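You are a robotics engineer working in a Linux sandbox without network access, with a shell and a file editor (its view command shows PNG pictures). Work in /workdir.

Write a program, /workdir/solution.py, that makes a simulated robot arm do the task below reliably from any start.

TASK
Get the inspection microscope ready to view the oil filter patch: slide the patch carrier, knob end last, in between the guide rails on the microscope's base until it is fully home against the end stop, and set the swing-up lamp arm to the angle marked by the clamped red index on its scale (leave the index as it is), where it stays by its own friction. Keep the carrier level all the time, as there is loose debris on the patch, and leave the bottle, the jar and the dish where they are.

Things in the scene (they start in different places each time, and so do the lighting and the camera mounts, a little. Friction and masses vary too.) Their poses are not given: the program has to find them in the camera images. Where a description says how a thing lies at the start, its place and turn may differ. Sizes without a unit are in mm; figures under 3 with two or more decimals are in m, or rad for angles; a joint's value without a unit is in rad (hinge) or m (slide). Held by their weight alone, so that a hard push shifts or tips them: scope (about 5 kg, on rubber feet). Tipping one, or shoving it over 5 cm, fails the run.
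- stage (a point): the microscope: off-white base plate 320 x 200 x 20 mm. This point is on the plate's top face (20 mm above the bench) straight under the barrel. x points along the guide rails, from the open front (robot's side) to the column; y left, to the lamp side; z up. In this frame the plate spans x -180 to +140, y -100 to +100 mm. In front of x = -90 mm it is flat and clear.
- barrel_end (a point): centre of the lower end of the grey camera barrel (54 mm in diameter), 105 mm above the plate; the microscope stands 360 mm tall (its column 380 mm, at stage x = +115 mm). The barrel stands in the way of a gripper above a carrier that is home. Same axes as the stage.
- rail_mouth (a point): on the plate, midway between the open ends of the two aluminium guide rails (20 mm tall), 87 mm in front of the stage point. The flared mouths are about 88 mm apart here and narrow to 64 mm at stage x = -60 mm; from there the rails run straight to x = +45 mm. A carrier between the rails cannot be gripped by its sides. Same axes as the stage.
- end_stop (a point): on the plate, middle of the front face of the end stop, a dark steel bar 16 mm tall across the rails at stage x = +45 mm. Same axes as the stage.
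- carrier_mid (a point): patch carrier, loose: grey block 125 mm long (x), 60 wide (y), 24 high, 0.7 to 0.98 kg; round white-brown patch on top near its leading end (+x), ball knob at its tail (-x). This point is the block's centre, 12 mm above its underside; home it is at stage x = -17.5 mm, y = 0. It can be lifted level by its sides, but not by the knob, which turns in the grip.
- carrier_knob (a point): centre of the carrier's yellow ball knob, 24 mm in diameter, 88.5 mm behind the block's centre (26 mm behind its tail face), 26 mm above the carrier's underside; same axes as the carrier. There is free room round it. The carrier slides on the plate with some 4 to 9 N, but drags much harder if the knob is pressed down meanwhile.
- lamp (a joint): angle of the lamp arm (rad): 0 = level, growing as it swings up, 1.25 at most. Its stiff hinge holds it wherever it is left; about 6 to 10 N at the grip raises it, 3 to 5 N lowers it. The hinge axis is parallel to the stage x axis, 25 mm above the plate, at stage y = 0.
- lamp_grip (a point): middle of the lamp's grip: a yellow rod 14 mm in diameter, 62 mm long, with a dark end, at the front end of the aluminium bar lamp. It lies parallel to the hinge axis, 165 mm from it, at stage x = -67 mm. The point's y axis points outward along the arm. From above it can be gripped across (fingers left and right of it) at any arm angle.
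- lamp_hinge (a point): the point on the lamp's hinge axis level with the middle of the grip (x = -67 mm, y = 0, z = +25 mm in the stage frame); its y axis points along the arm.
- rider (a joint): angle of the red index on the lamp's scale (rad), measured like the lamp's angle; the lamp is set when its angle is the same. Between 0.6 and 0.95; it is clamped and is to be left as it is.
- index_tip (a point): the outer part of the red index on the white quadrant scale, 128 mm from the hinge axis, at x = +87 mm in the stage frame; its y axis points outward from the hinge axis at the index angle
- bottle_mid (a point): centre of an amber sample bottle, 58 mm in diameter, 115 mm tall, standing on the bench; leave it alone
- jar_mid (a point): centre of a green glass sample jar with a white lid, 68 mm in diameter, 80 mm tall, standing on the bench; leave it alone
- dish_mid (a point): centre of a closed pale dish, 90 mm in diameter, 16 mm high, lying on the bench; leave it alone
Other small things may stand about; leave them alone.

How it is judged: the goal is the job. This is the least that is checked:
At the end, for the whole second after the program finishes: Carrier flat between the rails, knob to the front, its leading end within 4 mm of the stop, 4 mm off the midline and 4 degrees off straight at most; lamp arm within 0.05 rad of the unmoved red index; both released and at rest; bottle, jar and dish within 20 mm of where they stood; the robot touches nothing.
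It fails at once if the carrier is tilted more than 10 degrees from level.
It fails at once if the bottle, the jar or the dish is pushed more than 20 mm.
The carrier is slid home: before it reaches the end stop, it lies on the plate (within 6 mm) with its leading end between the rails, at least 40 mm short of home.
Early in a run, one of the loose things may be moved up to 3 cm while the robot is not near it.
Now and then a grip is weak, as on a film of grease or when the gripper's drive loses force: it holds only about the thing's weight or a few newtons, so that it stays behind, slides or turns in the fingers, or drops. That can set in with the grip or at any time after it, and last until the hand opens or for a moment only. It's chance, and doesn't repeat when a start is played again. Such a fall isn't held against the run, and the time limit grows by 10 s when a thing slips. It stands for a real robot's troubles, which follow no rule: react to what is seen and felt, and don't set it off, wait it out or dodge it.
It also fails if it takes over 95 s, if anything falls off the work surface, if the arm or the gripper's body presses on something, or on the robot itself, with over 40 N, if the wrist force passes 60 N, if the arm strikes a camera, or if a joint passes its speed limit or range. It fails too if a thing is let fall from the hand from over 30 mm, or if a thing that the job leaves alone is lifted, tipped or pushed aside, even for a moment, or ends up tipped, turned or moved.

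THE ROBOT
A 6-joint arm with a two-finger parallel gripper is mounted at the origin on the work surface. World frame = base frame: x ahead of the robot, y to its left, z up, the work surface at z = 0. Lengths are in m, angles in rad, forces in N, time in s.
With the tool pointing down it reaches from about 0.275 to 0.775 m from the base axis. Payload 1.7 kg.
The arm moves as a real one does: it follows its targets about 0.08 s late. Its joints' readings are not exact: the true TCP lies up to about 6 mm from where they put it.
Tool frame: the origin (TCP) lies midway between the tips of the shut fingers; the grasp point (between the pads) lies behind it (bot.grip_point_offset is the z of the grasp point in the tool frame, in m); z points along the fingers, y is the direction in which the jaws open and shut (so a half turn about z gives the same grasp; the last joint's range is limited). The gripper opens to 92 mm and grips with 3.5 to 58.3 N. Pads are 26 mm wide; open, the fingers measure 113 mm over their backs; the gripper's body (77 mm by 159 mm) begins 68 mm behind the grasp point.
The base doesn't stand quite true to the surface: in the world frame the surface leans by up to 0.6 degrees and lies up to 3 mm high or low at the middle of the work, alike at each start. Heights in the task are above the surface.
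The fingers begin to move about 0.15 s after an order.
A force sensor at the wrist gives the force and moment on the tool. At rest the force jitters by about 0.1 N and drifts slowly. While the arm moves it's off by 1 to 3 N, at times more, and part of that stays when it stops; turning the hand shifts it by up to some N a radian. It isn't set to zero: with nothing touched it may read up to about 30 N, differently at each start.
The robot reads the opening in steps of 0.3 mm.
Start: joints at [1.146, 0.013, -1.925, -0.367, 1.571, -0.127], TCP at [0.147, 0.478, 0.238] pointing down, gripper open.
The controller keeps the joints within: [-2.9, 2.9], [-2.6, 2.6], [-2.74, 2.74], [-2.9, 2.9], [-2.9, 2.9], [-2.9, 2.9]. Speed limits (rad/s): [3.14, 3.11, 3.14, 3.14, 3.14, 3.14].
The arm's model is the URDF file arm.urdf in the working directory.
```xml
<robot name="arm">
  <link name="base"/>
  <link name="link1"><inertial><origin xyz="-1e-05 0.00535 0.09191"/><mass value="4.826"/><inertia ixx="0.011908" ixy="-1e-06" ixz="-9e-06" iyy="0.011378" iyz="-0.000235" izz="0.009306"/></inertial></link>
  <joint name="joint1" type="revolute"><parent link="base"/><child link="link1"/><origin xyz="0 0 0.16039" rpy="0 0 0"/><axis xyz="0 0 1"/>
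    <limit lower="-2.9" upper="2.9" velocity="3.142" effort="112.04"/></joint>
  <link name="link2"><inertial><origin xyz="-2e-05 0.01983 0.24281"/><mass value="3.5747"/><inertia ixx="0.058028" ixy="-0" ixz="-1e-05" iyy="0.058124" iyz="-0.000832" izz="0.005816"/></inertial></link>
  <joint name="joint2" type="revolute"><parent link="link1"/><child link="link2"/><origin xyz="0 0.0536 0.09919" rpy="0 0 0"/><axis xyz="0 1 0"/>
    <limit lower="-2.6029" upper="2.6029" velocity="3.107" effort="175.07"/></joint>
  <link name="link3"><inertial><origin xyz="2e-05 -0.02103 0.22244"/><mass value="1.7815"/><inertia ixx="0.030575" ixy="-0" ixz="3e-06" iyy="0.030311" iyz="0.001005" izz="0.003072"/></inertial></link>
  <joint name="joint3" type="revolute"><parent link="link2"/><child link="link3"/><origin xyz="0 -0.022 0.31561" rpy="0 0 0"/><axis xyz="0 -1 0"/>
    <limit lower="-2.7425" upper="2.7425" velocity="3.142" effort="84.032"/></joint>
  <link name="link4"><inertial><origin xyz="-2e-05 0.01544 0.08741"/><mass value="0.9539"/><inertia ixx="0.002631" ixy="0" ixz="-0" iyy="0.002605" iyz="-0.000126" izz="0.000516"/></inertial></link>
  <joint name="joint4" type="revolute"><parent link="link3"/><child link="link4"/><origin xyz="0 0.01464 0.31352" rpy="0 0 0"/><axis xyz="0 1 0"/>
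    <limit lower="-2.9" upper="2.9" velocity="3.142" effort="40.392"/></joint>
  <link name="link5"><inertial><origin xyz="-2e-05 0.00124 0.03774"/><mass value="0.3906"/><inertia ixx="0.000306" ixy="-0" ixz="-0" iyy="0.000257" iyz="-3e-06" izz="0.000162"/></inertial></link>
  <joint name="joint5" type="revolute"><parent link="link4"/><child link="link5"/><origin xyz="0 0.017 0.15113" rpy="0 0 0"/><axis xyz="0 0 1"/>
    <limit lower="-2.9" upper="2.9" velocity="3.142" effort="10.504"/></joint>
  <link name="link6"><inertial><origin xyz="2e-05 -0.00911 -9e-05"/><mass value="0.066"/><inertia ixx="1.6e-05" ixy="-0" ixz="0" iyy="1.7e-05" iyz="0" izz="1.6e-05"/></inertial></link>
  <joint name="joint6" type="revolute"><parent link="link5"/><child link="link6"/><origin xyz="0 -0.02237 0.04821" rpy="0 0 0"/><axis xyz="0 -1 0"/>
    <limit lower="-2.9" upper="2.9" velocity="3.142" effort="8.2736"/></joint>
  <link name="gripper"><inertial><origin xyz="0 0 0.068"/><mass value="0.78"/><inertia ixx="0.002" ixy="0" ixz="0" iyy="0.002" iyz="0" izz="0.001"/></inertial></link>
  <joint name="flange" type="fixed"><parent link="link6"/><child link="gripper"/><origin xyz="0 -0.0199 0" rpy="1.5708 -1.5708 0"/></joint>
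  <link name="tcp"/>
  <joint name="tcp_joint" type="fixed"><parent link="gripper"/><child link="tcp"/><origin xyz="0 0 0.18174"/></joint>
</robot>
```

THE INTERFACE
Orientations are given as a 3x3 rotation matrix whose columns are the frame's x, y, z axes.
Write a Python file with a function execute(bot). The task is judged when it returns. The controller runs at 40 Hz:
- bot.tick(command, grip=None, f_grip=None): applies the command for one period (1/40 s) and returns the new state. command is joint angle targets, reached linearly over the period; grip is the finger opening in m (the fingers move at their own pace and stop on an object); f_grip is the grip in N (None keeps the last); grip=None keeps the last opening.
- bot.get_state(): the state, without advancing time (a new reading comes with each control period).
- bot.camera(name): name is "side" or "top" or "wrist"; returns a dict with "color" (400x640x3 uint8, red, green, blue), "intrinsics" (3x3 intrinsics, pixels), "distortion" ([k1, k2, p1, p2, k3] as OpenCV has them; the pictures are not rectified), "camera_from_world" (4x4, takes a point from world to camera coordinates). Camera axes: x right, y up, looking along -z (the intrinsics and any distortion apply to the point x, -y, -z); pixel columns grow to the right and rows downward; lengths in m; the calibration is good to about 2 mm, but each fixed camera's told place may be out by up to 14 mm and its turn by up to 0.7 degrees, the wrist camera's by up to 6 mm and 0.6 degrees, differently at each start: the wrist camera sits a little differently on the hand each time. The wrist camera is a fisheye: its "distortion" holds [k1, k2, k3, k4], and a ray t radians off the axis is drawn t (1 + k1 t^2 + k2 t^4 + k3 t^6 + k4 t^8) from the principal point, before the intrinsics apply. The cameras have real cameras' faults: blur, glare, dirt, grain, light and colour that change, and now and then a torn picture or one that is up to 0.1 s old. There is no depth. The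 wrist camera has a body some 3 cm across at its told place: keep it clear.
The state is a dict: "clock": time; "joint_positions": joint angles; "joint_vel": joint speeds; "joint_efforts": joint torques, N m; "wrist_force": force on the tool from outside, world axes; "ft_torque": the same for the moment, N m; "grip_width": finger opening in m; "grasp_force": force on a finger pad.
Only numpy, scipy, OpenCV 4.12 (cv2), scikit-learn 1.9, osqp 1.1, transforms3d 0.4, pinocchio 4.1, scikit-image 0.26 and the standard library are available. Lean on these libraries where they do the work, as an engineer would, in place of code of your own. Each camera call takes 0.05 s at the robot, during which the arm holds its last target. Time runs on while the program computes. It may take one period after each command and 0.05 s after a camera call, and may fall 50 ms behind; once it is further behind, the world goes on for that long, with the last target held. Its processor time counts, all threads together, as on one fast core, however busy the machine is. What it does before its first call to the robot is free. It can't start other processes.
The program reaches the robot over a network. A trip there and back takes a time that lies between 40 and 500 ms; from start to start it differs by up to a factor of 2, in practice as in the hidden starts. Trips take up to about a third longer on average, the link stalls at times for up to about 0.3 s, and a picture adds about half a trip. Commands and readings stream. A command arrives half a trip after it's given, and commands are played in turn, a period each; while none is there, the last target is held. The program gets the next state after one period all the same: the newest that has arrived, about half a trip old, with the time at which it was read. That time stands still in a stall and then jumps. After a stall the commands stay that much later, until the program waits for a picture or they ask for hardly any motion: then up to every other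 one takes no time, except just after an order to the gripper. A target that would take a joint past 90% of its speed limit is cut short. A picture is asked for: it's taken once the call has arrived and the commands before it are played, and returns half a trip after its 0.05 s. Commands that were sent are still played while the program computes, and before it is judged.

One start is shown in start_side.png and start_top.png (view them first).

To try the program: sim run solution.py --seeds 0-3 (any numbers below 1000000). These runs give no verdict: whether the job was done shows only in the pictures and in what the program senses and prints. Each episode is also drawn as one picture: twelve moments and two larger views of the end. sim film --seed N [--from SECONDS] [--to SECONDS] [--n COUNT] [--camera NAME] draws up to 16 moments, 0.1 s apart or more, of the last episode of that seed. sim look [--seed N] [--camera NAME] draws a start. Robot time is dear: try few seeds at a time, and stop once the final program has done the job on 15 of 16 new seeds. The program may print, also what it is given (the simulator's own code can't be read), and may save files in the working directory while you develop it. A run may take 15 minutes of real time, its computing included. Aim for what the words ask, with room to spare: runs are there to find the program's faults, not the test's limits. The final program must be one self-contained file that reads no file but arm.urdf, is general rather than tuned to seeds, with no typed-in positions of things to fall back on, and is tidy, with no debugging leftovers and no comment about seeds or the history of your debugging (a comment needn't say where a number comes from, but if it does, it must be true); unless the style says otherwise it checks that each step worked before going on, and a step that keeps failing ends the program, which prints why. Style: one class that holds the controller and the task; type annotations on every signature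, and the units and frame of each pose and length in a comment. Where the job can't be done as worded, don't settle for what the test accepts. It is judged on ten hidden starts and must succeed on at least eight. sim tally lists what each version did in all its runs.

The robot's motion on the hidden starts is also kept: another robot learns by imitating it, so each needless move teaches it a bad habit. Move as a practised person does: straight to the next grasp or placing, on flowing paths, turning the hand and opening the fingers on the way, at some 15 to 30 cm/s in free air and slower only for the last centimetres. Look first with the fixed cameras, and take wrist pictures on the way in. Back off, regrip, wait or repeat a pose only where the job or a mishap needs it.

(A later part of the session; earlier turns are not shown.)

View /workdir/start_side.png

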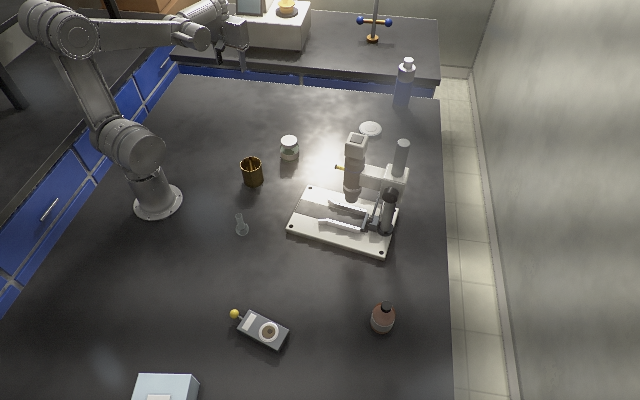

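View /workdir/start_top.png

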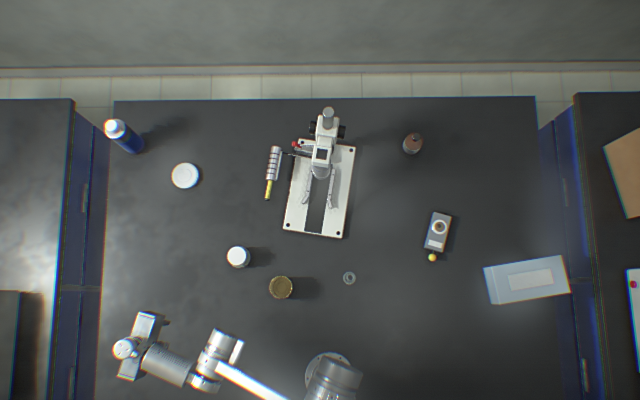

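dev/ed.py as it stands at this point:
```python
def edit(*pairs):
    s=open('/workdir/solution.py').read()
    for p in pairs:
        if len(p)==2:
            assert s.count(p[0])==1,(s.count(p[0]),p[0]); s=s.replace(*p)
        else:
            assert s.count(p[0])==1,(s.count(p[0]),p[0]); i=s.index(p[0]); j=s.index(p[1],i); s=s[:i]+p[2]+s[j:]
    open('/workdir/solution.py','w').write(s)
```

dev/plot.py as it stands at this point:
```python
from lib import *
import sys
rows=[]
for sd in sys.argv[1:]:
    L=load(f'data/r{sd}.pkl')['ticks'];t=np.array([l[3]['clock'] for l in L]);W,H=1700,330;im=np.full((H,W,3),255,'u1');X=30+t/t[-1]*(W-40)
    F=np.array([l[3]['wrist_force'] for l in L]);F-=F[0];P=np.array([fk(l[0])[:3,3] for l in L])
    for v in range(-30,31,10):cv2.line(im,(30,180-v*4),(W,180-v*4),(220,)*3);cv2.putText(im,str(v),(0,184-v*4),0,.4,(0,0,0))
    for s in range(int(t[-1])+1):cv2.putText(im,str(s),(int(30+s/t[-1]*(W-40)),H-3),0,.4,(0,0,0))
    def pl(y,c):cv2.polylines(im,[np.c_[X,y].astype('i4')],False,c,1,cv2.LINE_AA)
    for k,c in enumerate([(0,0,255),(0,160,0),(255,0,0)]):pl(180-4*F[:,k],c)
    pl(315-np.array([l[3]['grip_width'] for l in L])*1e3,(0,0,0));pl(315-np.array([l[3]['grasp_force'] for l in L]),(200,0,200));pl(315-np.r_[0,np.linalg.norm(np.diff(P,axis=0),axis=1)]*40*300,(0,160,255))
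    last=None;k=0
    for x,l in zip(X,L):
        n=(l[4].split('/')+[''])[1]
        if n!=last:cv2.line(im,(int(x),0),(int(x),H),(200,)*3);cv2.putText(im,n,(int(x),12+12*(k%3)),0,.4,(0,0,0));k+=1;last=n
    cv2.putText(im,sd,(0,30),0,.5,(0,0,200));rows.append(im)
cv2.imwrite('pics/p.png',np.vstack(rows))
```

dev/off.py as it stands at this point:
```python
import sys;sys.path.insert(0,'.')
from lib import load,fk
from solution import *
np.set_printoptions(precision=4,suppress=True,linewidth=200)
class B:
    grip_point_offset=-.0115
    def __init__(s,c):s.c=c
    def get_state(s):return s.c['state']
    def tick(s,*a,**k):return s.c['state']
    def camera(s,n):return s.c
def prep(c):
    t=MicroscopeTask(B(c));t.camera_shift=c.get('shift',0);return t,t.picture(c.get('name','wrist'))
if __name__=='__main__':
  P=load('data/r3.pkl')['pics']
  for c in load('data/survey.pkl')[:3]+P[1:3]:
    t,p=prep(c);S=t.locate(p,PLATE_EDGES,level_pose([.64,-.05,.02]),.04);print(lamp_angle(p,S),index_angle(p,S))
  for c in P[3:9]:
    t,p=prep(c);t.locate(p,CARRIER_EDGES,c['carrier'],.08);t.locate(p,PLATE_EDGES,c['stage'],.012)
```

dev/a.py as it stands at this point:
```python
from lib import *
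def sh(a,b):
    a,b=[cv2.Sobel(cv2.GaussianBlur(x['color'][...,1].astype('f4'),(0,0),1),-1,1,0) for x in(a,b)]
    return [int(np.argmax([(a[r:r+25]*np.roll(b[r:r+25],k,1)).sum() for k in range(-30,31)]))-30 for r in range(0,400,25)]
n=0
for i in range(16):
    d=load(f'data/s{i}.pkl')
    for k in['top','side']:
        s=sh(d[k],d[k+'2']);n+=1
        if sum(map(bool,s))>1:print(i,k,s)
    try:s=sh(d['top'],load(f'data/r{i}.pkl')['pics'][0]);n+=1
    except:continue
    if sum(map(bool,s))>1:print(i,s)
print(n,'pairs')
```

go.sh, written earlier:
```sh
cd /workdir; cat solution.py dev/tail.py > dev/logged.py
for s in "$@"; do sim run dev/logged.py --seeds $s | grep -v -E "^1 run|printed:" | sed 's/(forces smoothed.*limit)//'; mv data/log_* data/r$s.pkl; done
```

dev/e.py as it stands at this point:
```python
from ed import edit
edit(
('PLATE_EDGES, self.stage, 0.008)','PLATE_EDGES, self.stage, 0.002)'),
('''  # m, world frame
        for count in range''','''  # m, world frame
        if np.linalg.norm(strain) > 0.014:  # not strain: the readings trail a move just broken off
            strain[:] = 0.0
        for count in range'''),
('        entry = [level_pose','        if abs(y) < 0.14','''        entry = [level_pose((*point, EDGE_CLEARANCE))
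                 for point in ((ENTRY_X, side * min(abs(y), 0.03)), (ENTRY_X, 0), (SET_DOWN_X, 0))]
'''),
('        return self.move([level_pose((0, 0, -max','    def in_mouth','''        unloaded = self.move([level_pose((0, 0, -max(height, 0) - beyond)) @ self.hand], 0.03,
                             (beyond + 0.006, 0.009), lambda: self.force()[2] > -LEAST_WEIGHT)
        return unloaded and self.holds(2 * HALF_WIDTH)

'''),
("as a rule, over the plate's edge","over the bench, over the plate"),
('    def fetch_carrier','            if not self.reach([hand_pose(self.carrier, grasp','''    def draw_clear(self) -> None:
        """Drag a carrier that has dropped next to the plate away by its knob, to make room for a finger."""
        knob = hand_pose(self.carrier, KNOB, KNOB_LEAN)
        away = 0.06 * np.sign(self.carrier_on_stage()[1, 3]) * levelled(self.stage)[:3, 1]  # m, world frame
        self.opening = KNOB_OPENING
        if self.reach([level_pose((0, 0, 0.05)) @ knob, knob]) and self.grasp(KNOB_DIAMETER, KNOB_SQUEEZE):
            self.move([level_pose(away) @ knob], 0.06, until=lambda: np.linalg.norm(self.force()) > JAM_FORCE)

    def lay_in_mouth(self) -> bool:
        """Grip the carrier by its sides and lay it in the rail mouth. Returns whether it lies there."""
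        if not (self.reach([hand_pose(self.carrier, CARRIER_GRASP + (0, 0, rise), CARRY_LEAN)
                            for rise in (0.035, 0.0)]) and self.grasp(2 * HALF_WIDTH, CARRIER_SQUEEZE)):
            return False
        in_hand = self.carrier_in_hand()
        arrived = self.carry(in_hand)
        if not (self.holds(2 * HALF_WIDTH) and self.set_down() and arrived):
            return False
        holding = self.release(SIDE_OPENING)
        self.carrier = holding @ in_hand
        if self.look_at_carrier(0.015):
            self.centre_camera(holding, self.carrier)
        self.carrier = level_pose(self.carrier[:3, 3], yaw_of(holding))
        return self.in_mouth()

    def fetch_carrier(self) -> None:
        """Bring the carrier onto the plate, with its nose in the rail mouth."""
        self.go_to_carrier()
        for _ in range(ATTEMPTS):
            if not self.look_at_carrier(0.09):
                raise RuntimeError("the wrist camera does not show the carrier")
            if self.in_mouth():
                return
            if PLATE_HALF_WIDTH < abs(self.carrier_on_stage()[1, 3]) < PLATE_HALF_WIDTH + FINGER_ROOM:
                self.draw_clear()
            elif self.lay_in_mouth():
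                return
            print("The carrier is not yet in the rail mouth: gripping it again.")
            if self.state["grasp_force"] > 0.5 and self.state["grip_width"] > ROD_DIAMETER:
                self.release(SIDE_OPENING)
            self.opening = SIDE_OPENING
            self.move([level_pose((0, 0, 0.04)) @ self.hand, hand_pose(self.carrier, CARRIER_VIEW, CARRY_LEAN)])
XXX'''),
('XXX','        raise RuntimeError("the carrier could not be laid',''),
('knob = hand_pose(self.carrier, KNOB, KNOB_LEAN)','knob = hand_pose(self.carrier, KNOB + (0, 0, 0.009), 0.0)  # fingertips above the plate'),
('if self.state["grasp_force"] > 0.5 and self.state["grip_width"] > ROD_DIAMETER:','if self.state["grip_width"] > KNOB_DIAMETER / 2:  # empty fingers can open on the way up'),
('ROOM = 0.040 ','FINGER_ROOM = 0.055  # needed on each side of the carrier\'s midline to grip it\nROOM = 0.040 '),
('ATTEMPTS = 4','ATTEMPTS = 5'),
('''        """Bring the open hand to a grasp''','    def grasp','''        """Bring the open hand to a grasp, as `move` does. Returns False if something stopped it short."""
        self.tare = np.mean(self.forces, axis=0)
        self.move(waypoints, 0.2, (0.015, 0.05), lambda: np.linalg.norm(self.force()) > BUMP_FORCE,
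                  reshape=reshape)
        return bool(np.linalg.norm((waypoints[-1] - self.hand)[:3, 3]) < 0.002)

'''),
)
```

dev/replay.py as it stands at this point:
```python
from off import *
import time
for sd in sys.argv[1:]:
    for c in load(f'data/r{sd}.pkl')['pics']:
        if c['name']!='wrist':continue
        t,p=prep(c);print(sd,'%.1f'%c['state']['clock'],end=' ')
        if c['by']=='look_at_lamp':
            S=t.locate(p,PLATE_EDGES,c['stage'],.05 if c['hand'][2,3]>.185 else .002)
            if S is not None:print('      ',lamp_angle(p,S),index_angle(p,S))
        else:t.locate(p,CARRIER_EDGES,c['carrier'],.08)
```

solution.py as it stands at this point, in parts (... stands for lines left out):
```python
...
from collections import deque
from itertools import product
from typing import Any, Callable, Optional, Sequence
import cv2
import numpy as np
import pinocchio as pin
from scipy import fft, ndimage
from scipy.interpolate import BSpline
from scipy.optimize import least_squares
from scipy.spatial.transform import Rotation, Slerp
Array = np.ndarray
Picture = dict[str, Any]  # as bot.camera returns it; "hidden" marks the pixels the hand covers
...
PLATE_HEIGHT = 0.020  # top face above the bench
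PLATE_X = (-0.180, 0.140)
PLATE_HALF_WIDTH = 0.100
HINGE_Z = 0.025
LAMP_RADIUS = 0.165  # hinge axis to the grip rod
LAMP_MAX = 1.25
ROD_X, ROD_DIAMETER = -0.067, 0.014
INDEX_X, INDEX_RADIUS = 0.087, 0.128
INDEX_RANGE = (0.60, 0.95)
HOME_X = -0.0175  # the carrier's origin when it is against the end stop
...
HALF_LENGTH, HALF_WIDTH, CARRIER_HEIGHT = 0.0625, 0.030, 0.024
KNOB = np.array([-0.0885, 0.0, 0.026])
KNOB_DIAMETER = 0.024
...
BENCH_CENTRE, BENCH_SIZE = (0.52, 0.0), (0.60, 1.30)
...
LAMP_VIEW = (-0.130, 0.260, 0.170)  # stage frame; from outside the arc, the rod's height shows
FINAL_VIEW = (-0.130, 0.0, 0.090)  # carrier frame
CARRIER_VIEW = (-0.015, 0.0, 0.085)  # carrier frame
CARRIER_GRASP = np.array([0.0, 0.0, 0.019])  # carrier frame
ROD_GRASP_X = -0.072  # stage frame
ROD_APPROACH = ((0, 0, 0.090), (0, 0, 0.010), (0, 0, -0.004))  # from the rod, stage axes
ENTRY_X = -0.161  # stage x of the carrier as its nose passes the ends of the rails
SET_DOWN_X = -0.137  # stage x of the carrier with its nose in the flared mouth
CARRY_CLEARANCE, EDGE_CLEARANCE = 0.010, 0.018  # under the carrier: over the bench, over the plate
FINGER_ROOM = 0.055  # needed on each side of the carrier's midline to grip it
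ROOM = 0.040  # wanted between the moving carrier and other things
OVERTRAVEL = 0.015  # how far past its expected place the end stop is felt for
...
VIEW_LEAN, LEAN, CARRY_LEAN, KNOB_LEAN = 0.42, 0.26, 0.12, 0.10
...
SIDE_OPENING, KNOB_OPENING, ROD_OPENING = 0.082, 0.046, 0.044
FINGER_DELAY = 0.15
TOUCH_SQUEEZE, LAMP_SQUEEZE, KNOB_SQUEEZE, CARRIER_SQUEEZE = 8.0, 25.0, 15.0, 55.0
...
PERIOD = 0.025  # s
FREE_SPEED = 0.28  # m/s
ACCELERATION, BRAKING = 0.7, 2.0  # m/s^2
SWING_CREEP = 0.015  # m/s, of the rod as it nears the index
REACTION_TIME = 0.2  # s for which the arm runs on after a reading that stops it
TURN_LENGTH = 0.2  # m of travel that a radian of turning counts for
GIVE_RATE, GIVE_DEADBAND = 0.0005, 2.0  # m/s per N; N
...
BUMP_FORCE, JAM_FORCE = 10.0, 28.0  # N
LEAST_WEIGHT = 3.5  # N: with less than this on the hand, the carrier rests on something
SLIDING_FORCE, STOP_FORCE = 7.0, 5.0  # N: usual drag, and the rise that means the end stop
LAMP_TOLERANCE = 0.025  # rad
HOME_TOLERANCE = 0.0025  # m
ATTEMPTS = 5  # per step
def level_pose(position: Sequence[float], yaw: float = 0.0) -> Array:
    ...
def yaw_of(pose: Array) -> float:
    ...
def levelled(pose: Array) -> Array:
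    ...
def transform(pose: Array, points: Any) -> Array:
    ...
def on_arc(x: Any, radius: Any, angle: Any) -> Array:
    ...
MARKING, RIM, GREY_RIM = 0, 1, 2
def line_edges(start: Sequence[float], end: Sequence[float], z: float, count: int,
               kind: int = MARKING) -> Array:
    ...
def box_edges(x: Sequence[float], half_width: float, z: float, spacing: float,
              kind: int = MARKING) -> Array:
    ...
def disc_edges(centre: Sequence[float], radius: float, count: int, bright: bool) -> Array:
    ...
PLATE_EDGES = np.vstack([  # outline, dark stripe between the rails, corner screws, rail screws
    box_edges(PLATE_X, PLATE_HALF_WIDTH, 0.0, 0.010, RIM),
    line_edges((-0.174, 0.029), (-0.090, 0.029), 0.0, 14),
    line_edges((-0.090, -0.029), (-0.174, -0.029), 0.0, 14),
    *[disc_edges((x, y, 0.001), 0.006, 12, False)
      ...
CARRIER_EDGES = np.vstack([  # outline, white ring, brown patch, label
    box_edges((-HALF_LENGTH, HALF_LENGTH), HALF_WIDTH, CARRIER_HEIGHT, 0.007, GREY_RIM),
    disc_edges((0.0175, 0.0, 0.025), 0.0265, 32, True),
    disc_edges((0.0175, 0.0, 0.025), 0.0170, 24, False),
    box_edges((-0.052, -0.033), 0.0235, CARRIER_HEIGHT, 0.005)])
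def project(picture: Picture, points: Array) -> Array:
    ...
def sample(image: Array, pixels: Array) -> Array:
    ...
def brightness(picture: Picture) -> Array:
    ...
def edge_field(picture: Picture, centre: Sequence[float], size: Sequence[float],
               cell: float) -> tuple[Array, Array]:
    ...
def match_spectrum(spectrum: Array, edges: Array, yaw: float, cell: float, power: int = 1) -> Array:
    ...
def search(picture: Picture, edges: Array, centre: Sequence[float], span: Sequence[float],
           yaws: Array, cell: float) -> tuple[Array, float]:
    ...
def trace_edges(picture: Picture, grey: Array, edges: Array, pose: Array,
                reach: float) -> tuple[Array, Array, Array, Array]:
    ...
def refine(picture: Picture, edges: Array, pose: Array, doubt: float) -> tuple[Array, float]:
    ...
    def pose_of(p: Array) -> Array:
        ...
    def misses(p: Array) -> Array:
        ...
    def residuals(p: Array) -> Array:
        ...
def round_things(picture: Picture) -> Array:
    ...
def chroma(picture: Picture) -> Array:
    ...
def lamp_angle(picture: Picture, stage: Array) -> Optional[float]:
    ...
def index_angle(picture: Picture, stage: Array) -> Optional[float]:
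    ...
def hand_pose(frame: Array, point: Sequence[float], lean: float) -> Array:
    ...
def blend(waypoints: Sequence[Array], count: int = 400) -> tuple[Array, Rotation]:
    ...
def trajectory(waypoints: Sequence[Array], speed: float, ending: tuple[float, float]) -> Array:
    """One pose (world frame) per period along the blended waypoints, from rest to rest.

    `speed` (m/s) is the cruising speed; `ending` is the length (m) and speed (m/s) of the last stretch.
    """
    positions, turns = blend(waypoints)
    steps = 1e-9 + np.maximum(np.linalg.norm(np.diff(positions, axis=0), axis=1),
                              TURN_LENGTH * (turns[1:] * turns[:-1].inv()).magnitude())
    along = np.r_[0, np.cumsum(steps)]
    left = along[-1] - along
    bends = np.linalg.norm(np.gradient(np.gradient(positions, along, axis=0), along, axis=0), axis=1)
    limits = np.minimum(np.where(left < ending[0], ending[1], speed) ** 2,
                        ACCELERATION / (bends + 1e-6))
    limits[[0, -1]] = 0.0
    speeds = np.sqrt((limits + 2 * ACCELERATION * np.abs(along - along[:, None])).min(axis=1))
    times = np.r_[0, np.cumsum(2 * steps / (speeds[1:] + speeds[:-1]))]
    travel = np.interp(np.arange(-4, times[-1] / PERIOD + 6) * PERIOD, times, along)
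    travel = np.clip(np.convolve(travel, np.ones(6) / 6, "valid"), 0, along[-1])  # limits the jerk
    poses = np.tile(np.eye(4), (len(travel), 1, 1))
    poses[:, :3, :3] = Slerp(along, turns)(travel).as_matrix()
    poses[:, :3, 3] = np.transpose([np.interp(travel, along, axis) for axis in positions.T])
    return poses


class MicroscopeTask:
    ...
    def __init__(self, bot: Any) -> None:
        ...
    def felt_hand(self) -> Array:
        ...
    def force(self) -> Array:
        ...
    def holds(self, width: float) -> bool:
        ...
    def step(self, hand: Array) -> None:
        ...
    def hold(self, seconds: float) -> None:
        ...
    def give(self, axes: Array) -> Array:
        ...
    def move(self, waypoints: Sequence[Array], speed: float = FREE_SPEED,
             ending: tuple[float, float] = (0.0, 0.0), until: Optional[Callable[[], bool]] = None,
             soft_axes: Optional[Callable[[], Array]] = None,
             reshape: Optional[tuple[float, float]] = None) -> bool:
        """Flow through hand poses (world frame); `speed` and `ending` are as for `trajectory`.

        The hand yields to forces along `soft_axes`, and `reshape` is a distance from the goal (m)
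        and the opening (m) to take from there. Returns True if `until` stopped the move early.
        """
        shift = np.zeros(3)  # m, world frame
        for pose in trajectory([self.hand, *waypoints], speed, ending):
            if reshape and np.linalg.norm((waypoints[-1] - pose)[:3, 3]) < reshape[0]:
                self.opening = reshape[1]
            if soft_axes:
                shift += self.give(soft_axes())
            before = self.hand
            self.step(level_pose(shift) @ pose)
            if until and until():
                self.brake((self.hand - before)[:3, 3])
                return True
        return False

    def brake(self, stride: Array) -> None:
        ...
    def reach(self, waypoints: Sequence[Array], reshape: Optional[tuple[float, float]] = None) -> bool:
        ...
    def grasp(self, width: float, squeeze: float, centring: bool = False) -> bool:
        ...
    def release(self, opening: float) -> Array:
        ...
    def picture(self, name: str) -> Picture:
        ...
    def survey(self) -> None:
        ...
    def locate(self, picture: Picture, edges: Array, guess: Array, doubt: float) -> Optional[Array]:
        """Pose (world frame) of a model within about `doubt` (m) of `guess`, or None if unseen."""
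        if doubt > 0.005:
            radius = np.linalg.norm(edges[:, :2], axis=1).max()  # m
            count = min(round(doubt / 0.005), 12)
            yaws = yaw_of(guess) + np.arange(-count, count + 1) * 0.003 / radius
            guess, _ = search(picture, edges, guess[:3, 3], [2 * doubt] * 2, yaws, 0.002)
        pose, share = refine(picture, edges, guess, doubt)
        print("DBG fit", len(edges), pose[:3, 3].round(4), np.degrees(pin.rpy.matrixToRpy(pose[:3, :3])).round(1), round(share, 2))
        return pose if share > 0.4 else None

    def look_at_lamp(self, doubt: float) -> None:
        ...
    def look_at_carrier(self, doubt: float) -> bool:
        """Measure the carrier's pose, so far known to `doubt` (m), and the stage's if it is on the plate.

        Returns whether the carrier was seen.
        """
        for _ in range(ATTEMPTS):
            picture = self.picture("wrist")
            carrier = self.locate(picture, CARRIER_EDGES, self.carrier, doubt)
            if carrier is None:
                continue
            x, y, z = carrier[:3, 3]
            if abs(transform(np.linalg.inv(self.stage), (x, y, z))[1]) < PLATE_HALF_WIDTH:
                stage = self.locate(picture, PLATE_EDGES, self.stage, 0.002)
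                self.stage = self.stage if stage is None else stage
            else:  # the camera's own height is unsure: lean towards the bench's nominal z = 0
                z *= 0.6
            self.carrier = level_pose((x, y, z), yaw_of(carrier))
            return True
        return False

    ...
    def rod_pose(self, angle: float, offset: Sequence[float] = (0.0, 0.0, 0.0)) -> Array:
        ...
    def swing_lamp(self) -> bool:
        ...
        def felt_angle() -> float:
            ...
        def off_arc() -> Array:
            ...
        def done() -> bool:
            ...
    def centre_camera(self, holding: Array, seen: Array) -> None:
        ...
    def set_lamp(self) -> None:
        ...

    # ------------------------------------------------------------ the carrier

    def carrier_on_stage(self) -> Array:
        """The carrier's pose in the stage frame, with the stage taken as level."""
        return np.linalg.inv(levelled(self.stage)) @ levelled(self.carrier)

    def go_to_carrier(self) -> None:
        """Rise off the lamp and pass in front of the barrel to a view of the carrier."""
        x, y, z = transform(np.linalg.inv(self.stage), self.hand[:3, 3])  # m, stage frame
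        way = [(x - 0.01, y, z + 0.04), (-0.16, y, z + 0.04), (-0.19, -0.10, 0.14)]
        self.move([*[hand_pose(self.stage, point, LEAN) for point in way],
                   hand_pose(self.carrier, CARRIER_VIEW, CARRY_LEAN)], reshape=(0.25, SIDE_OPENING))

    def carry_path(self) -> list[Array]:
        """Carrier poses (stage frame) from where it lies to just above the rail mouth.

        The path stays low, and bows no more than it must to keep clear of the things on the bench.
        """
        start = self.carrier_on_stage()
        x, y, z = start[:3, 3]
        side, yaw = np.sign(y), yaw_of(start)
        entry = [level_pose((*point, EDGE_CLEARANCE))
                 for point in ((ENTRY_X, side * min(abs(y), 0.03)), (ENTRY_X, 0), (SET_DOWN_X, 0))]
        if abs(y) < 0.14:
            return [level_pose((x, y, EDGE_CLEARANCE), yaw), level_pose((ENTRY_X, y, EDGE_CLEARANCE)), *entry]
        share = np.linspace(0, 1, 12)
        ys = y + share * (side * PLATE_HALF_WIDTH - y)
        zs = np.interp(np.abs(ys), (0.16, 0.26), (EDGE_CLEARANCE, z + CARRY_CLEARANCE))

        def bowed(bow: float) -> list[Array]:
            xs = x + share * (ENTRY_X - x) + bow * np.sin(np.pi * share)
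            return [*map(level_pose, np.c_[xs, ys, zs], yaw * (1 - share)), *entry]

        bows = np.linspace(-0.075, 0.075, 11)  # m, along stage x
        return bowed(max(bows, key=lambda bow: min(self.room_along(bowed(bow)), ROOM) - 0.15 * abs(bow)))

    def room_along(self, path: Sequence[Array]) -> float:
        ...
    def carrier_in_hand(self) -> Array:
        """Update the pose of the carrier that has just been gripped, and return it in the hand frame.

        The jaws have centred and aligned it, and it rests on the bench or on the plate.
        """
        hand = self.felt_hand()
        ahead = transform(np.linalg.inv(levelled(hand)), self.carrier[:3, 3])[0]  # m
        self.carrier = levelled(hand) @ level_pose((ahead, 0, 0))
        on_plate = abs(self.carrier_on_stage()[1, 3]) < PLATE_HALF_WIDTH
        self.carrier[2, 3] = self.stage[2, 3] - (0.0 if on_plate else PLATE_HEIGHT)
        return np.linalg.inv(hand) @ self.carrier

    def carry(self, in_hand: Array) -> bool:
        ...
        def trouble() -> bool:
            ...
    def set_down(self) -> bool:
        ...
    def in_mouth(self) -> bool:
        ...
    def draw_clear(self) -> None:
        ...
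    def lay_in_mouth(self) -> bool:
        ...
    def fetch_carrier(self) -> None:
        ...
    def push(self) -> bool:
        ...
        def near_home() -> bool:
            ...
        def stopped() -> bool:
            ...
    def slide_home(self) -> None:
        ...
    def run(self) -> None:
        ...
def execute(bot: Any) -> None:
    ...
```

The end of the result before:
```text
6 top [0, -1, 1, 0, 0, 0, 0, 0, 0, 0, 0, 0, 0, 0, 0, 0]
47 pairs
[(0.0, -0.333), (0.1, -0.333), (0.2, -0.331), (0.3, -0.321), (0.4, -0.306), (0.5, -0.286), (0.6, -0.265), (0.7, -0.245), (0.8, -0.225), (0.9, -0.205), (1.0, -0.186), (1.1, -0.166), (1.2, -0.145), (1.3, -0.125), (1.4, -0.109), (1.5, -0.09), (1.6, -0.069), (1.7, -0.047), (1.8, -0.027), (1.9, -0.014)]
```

```bash
cd /workdir; cat > dev/e.py <<'E'
from ed import edit
edit(('''        self.tare = np.mean(self.forces, axis=0)
        steady''','''        if np.linalg.norm(self.force()) < BUMP_FORCE / 2:
            self.tare = np.mean(self.forces, axis=0)
        steady'''))
E
python dev/e.py; for t in 0.98 1.13 1.7; do FAULTS="[['carry',$t,9]]" bash dev/go.sh 14 | cut -c1-110 | grep -v -E "DBG (camera|lamp|fit 196)"; cp data/r14.pkl data/r14_$t.pkl; done; python dev/plot.py 14_0.98 14_1.13 14_1.7
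```

View /workdir/pics/p.png

```text
seed 14: ran (27.72 s, 0.35 s of it while the program computed)
  peaks : {'wrist_N': 24.68, 'joint_speed': 0.25}
    DBG fit 136 [ 0.4687 -0.3124  0.0008] [-0.  -0.  15.5] 0.69
    DBG nose [-0.1879 -0.3227 -0.0166] 0.131
    The carrier is not yet in the rail mouth: gripping it again.
    DBG fit 136 [ 0.5077 -0.1369  0.0025] [-0.  -0.3  4.4] 0.71
    DBG nose [-0.1245 -0.1664 -0.0156] -0.062
    DBG fit 136 [0.5343 0.0304 0.018 ] [ 0.2 -0.3  7.9] 0.59
    DBG nose [-0.0752 -0.0007 -0.0013] 0.009
    DBG felt True 0.0008618830524653037
    DBG fit 136 [0.6544 0.0488 0.0192] [0.2 0.3 7.9] 0.49
    DBG final 7.049260729623252e-05 0.0013904031869898317 0.002952481367957414
    Done: the lamp is at the index and the carrier is home.
seed 14 drawn, picture: /workdir/pics/film_38_14.png
seed 14: ran (40.28 s, 0.32 s of it while the program computed)
  peaks : {'wrist_N': 31.21, 'joint_speed': 0.25}
    DBG fit 136 [ 0.4687 -0.3124  0.0012] [ 0.  -0.1 15.5] 0.68
    DBG nose [-0.1877 -0.3229 -0.0163] 0.132
    The carrier is not yet in the rail mouth: gripping it again.
    DBG fit 136 [ 0.5222 -0.1032  0.0304] [-0.1 -0.2  5.3] 0.38
    DBG fit 136 [ 0.5249 -0.1028  0.0369] [-0.1 -0.1  5. ] 0.37
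    DBG fit 136 [ 0.5247 -0.1029  0.0362] [-0.1 -0.1  5.1] 0.37
    DBG fit 136 [ 0.5245 -0.1029  0.0361] [-0.1 -0.   5.1] 0.43
    DBG nose [-0.1032 -0.1344  0.0046] -0.049
    The carrier is not yet in the rail mouth: gripping it again.
    DBG fit 136 [ 0.5138 -0.1032  0.0012] [-0.  -0.1  3.2] 0.73
    DBG nose [-0.114  -0.1352 -0.0163] -0.082
    The carrier is not yet in the rail mouth: gripping it again.
    DBG fit 136 [ 0.5217 -0.1553 -0.0008] [0.  0.  7.5] 0.67
    DBG nose [-0.1131 -0.1833 -0.0175] -0.007
    DBG fit 136 [0.5372 0.0306 0.0174] [ 0.  -0.4  8.8] 0.53
    DBG nose [-0.0726 -0.0012 -0.0018] 0.01
    DBG felt True 0.01101863910255367
    DBG fit 136 [0.6539 0.0496 0.0198] [0.1 0.4 8.1] 0.49
    DBG final -0.00010202823113432402 0.0014909177090927372 0.010067022687854007
    Done: the lamp is at the index and the carrier is home.
seed 14 drawn, picture: /workdir/pics/film_39_14.png
seed 14: ran (28.02 s, 0.35 s of it while the program computed)
  peaks : {'wrist_N': 27.13, 'joint_speed': 0.25}
    DBG fit 136 [ 0.4687 -0.3124  0.0008] [-0.  -0.  15.5] 0.69
    DBG nose [-0.1879 -0.3227 -0.0166] 0.131
    The carrier is not yet in the rail mouth: gripping it again.
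    DBG fit 136 [ 0.4794 -0.253   0.0006] [ 0.1  0.  14.1] 0.85
    DBG nose [-0.1688 -0.2669 -0.0167] 0.107
    DBG fit 136 [0.5356 0.0299 0.0161] [ 0.  -0.3  9.2] 0.45
    DBG nose [-0.0739 -0.0014 -0.0033] 0.01
    DBG felt True 0.0007860466190201948
    DBG fit 136 [0.6546 0.0489 0.0179] [0.2 0.5 7.3] 0.5
    DBG final 0.0002721289279776079 0.0008904230333360436 -0.009282302666124648
    Done: the lamp is at the index and the carrier is home.
seed 14 drawn, picture: /workdir/pics/film_40_14.png
```

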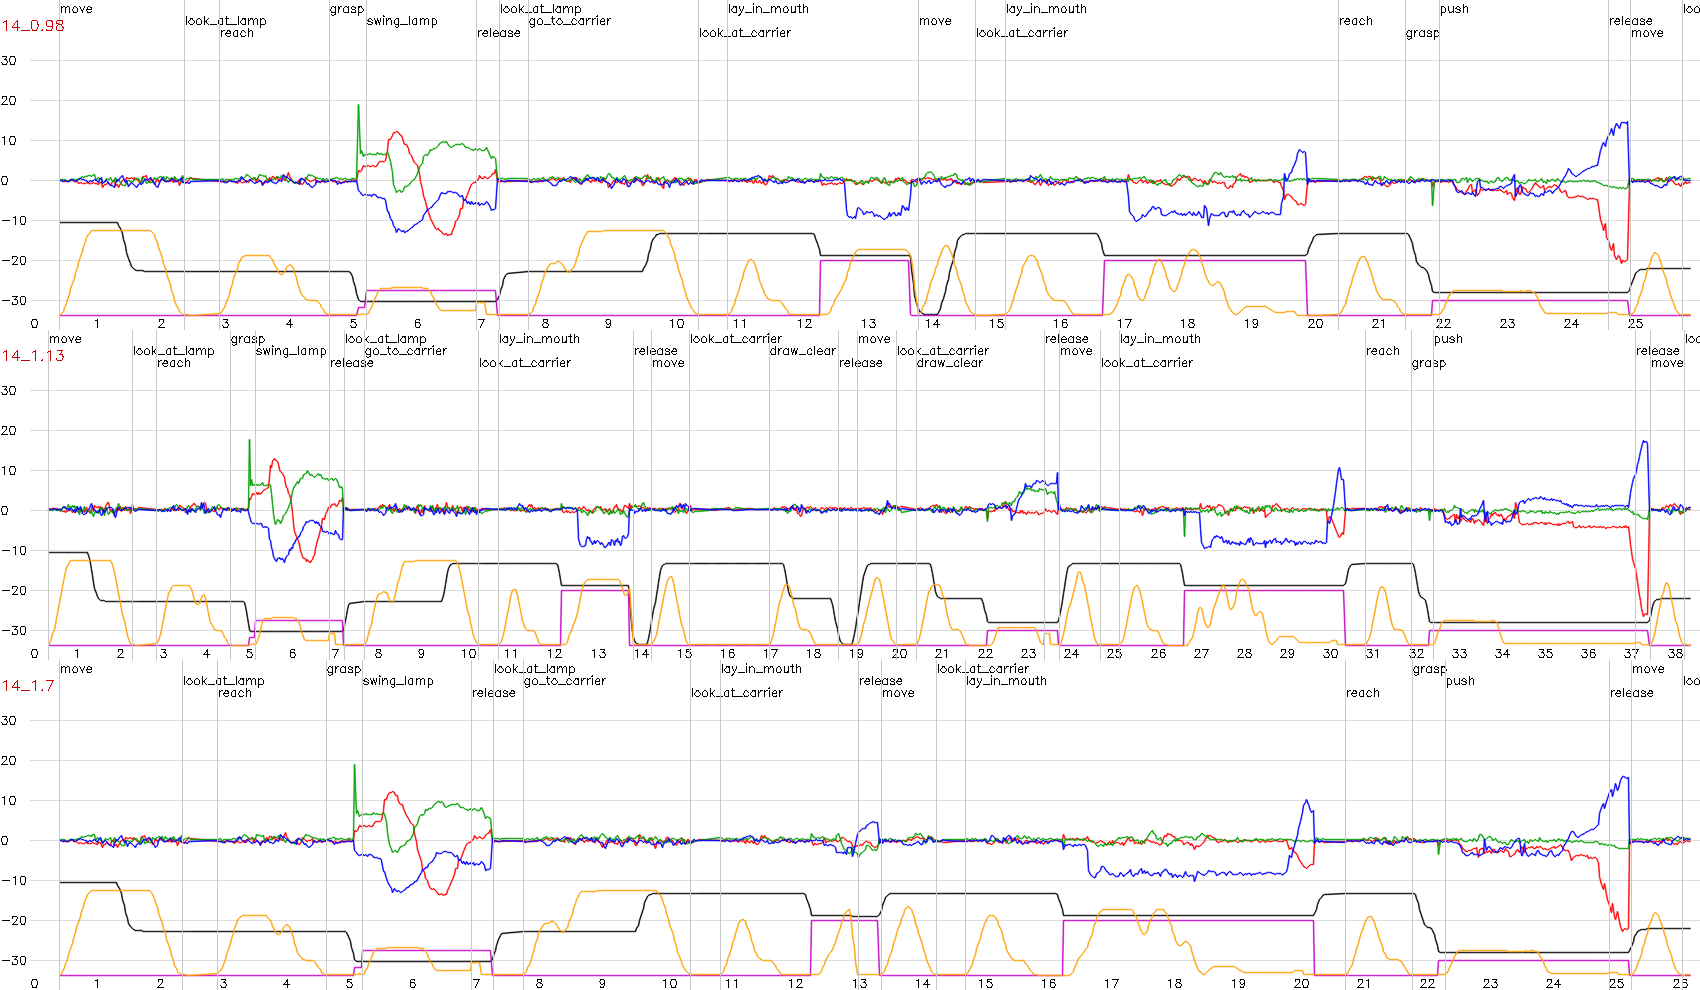

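```bash
cd /workdir; cat > dev/e.py <<'E'
from ed import edit
edit(
('''            carrier = self.locate(picture, CARRIER_EDGES, self.carrier, doubt)
            if carrier is None:
                continue
''','''            on_plate = self.over_plate()
            fits = (self.locate(picture, CARRIER_EDGES, self.resting(support), doubt)
                    for support in (on_plate, not on_plate))
            carrier = next((fit for fit in fits if fit is not None), None)
            if carrier is None:
                continue
'''),
('            x, y, z = carrier[:3, 3]\n','            return True\n        return False','''            self.carrier = levelled(carrier)
            if self.over_plate():
                stage = self.locate(picture, PLATE_EDGES, self.stage, 0.002)
                self.stage = self.stage if stage is None else stage
            else:  # the camera's own height is unsure: lean towards the bench's nominal z = 0
                self.carrier[2, 3] *= 0.6
'''),
('    def go_to_carrier','''    def over_plate(self) -> bool:
        """Whether the carrier's middle is over the plate."""
        x, y, _ = self.carrier_on_stage()[:3, 3]
        return bool(x > PLATE_X[0] and abs(y) < PLATE_HALF_WIDTH)

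    def resting(self, on_plate: bool) -> Array:
        """The carrier's pose (world frame) let down onto the plate, or else onto the bench."""
        z = self.stage[2, 3] - (0.0 if on_plate else PLATE_HEIGHT)  # m, world frame
        return level_pose((*self.carrier[:2, 3], z), yaw_of(self.carrier))

    def go_to_carrier'''),
('        on_plate = abs(self.carrier_on_stage()','        return np.linalg.inv(hand) @','        self.carrier = self.resting(self.over_plate())\n'),
('return pose if share > 0.4 else None','return pose if share > 0.35 and abs(pose[2, 3] - guess[2, 3]) < 0.015 else None'),
('ACCELERATION / (bends','2 * ACCELERATION / (bends'),
('        zs = np.interp(np.abs(ys), (0.16, 0.26), (EDGE_CLEARANCE, z + CARRY_CLEARANCE))\n','''        risen = np.sin(np.interp(np.abs(ys), (0.15, 0.28), (np.pi / 2, 0))) ** 2
        zs = (1 - risen) * (z + CARRY_CLEARANCE) + risen * EDGE_CLEARANCE
'''),
)
E
python dev/e.py; cat > dev/a.py <<'E'
from off import *
ims=[]
for sd in [14,11,5,8]:
  for c in [c for c in load(f'data/r{sd}.pkl')['pics']][-2:]:
    t,p=prep(c);t.stage,t.carrier=c['stage'],c['carrier'];S=t.locate(p,CARRIER_EDGES,t.resting(True),.015)
    im=cv2.resize(p['color'][...,::-1],None,fx=2,fy=2)
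    e,f,n,d=trace_edges(p,brightness(p),CARRIER_EDGES,S,2.5);u=project(p,transform(S,e[:,:3]))
    for a,b,k in zip(u,f,d):cv2.circle(im,tuple(np.rint(a*2+.5).astype(int).tolist()),1,(0,255,0) if k and np.linalg.norm(a-b)<1 else (0,0,255),-1)
    ims.append(im[300:680,490:890] if len(ims)%2==0 else im[20:400,480:880])
cv2.imwrite('pics/a.png',np.vstack([np.hstack(ims[::2]),np.hstack(ims[1::2])]))
E
python dev/a.py
```

View /workdir/pics/a.png

```text
DBG fit 136 [0.5362 0.0303 0.0171] [ 0.  -0.4  9. ] 0.49
DBG fit 136 [0.6544 0.0489 0.0184] [0.2 0.5 7.2] 0.54
DBG fit 136 [0.5144 0.0381 0.0149] [  0.1  -0.2 -11.2] 0.53
DBG fit 136 [0.6325 0.0152 0.0141] [  0.1   0.4 -12. ] 0.62
DBG fit 136 [0.5516 0.0634 0.0152] [ 0.1 -0.1 -4.9] 0.48
DBG fit 136 [0.6713 0.0515 0.0161] [ 0.1  0.5 -6.7] 0.62
DBG fit 136 [0.5091 0.0491 0.0203] [ 0.1 -0.2  6.5] 0.8
DBG fit 136 [0.6283 0.0615 0.02  ] [-0.3  0.4  5.3] 0.66
```

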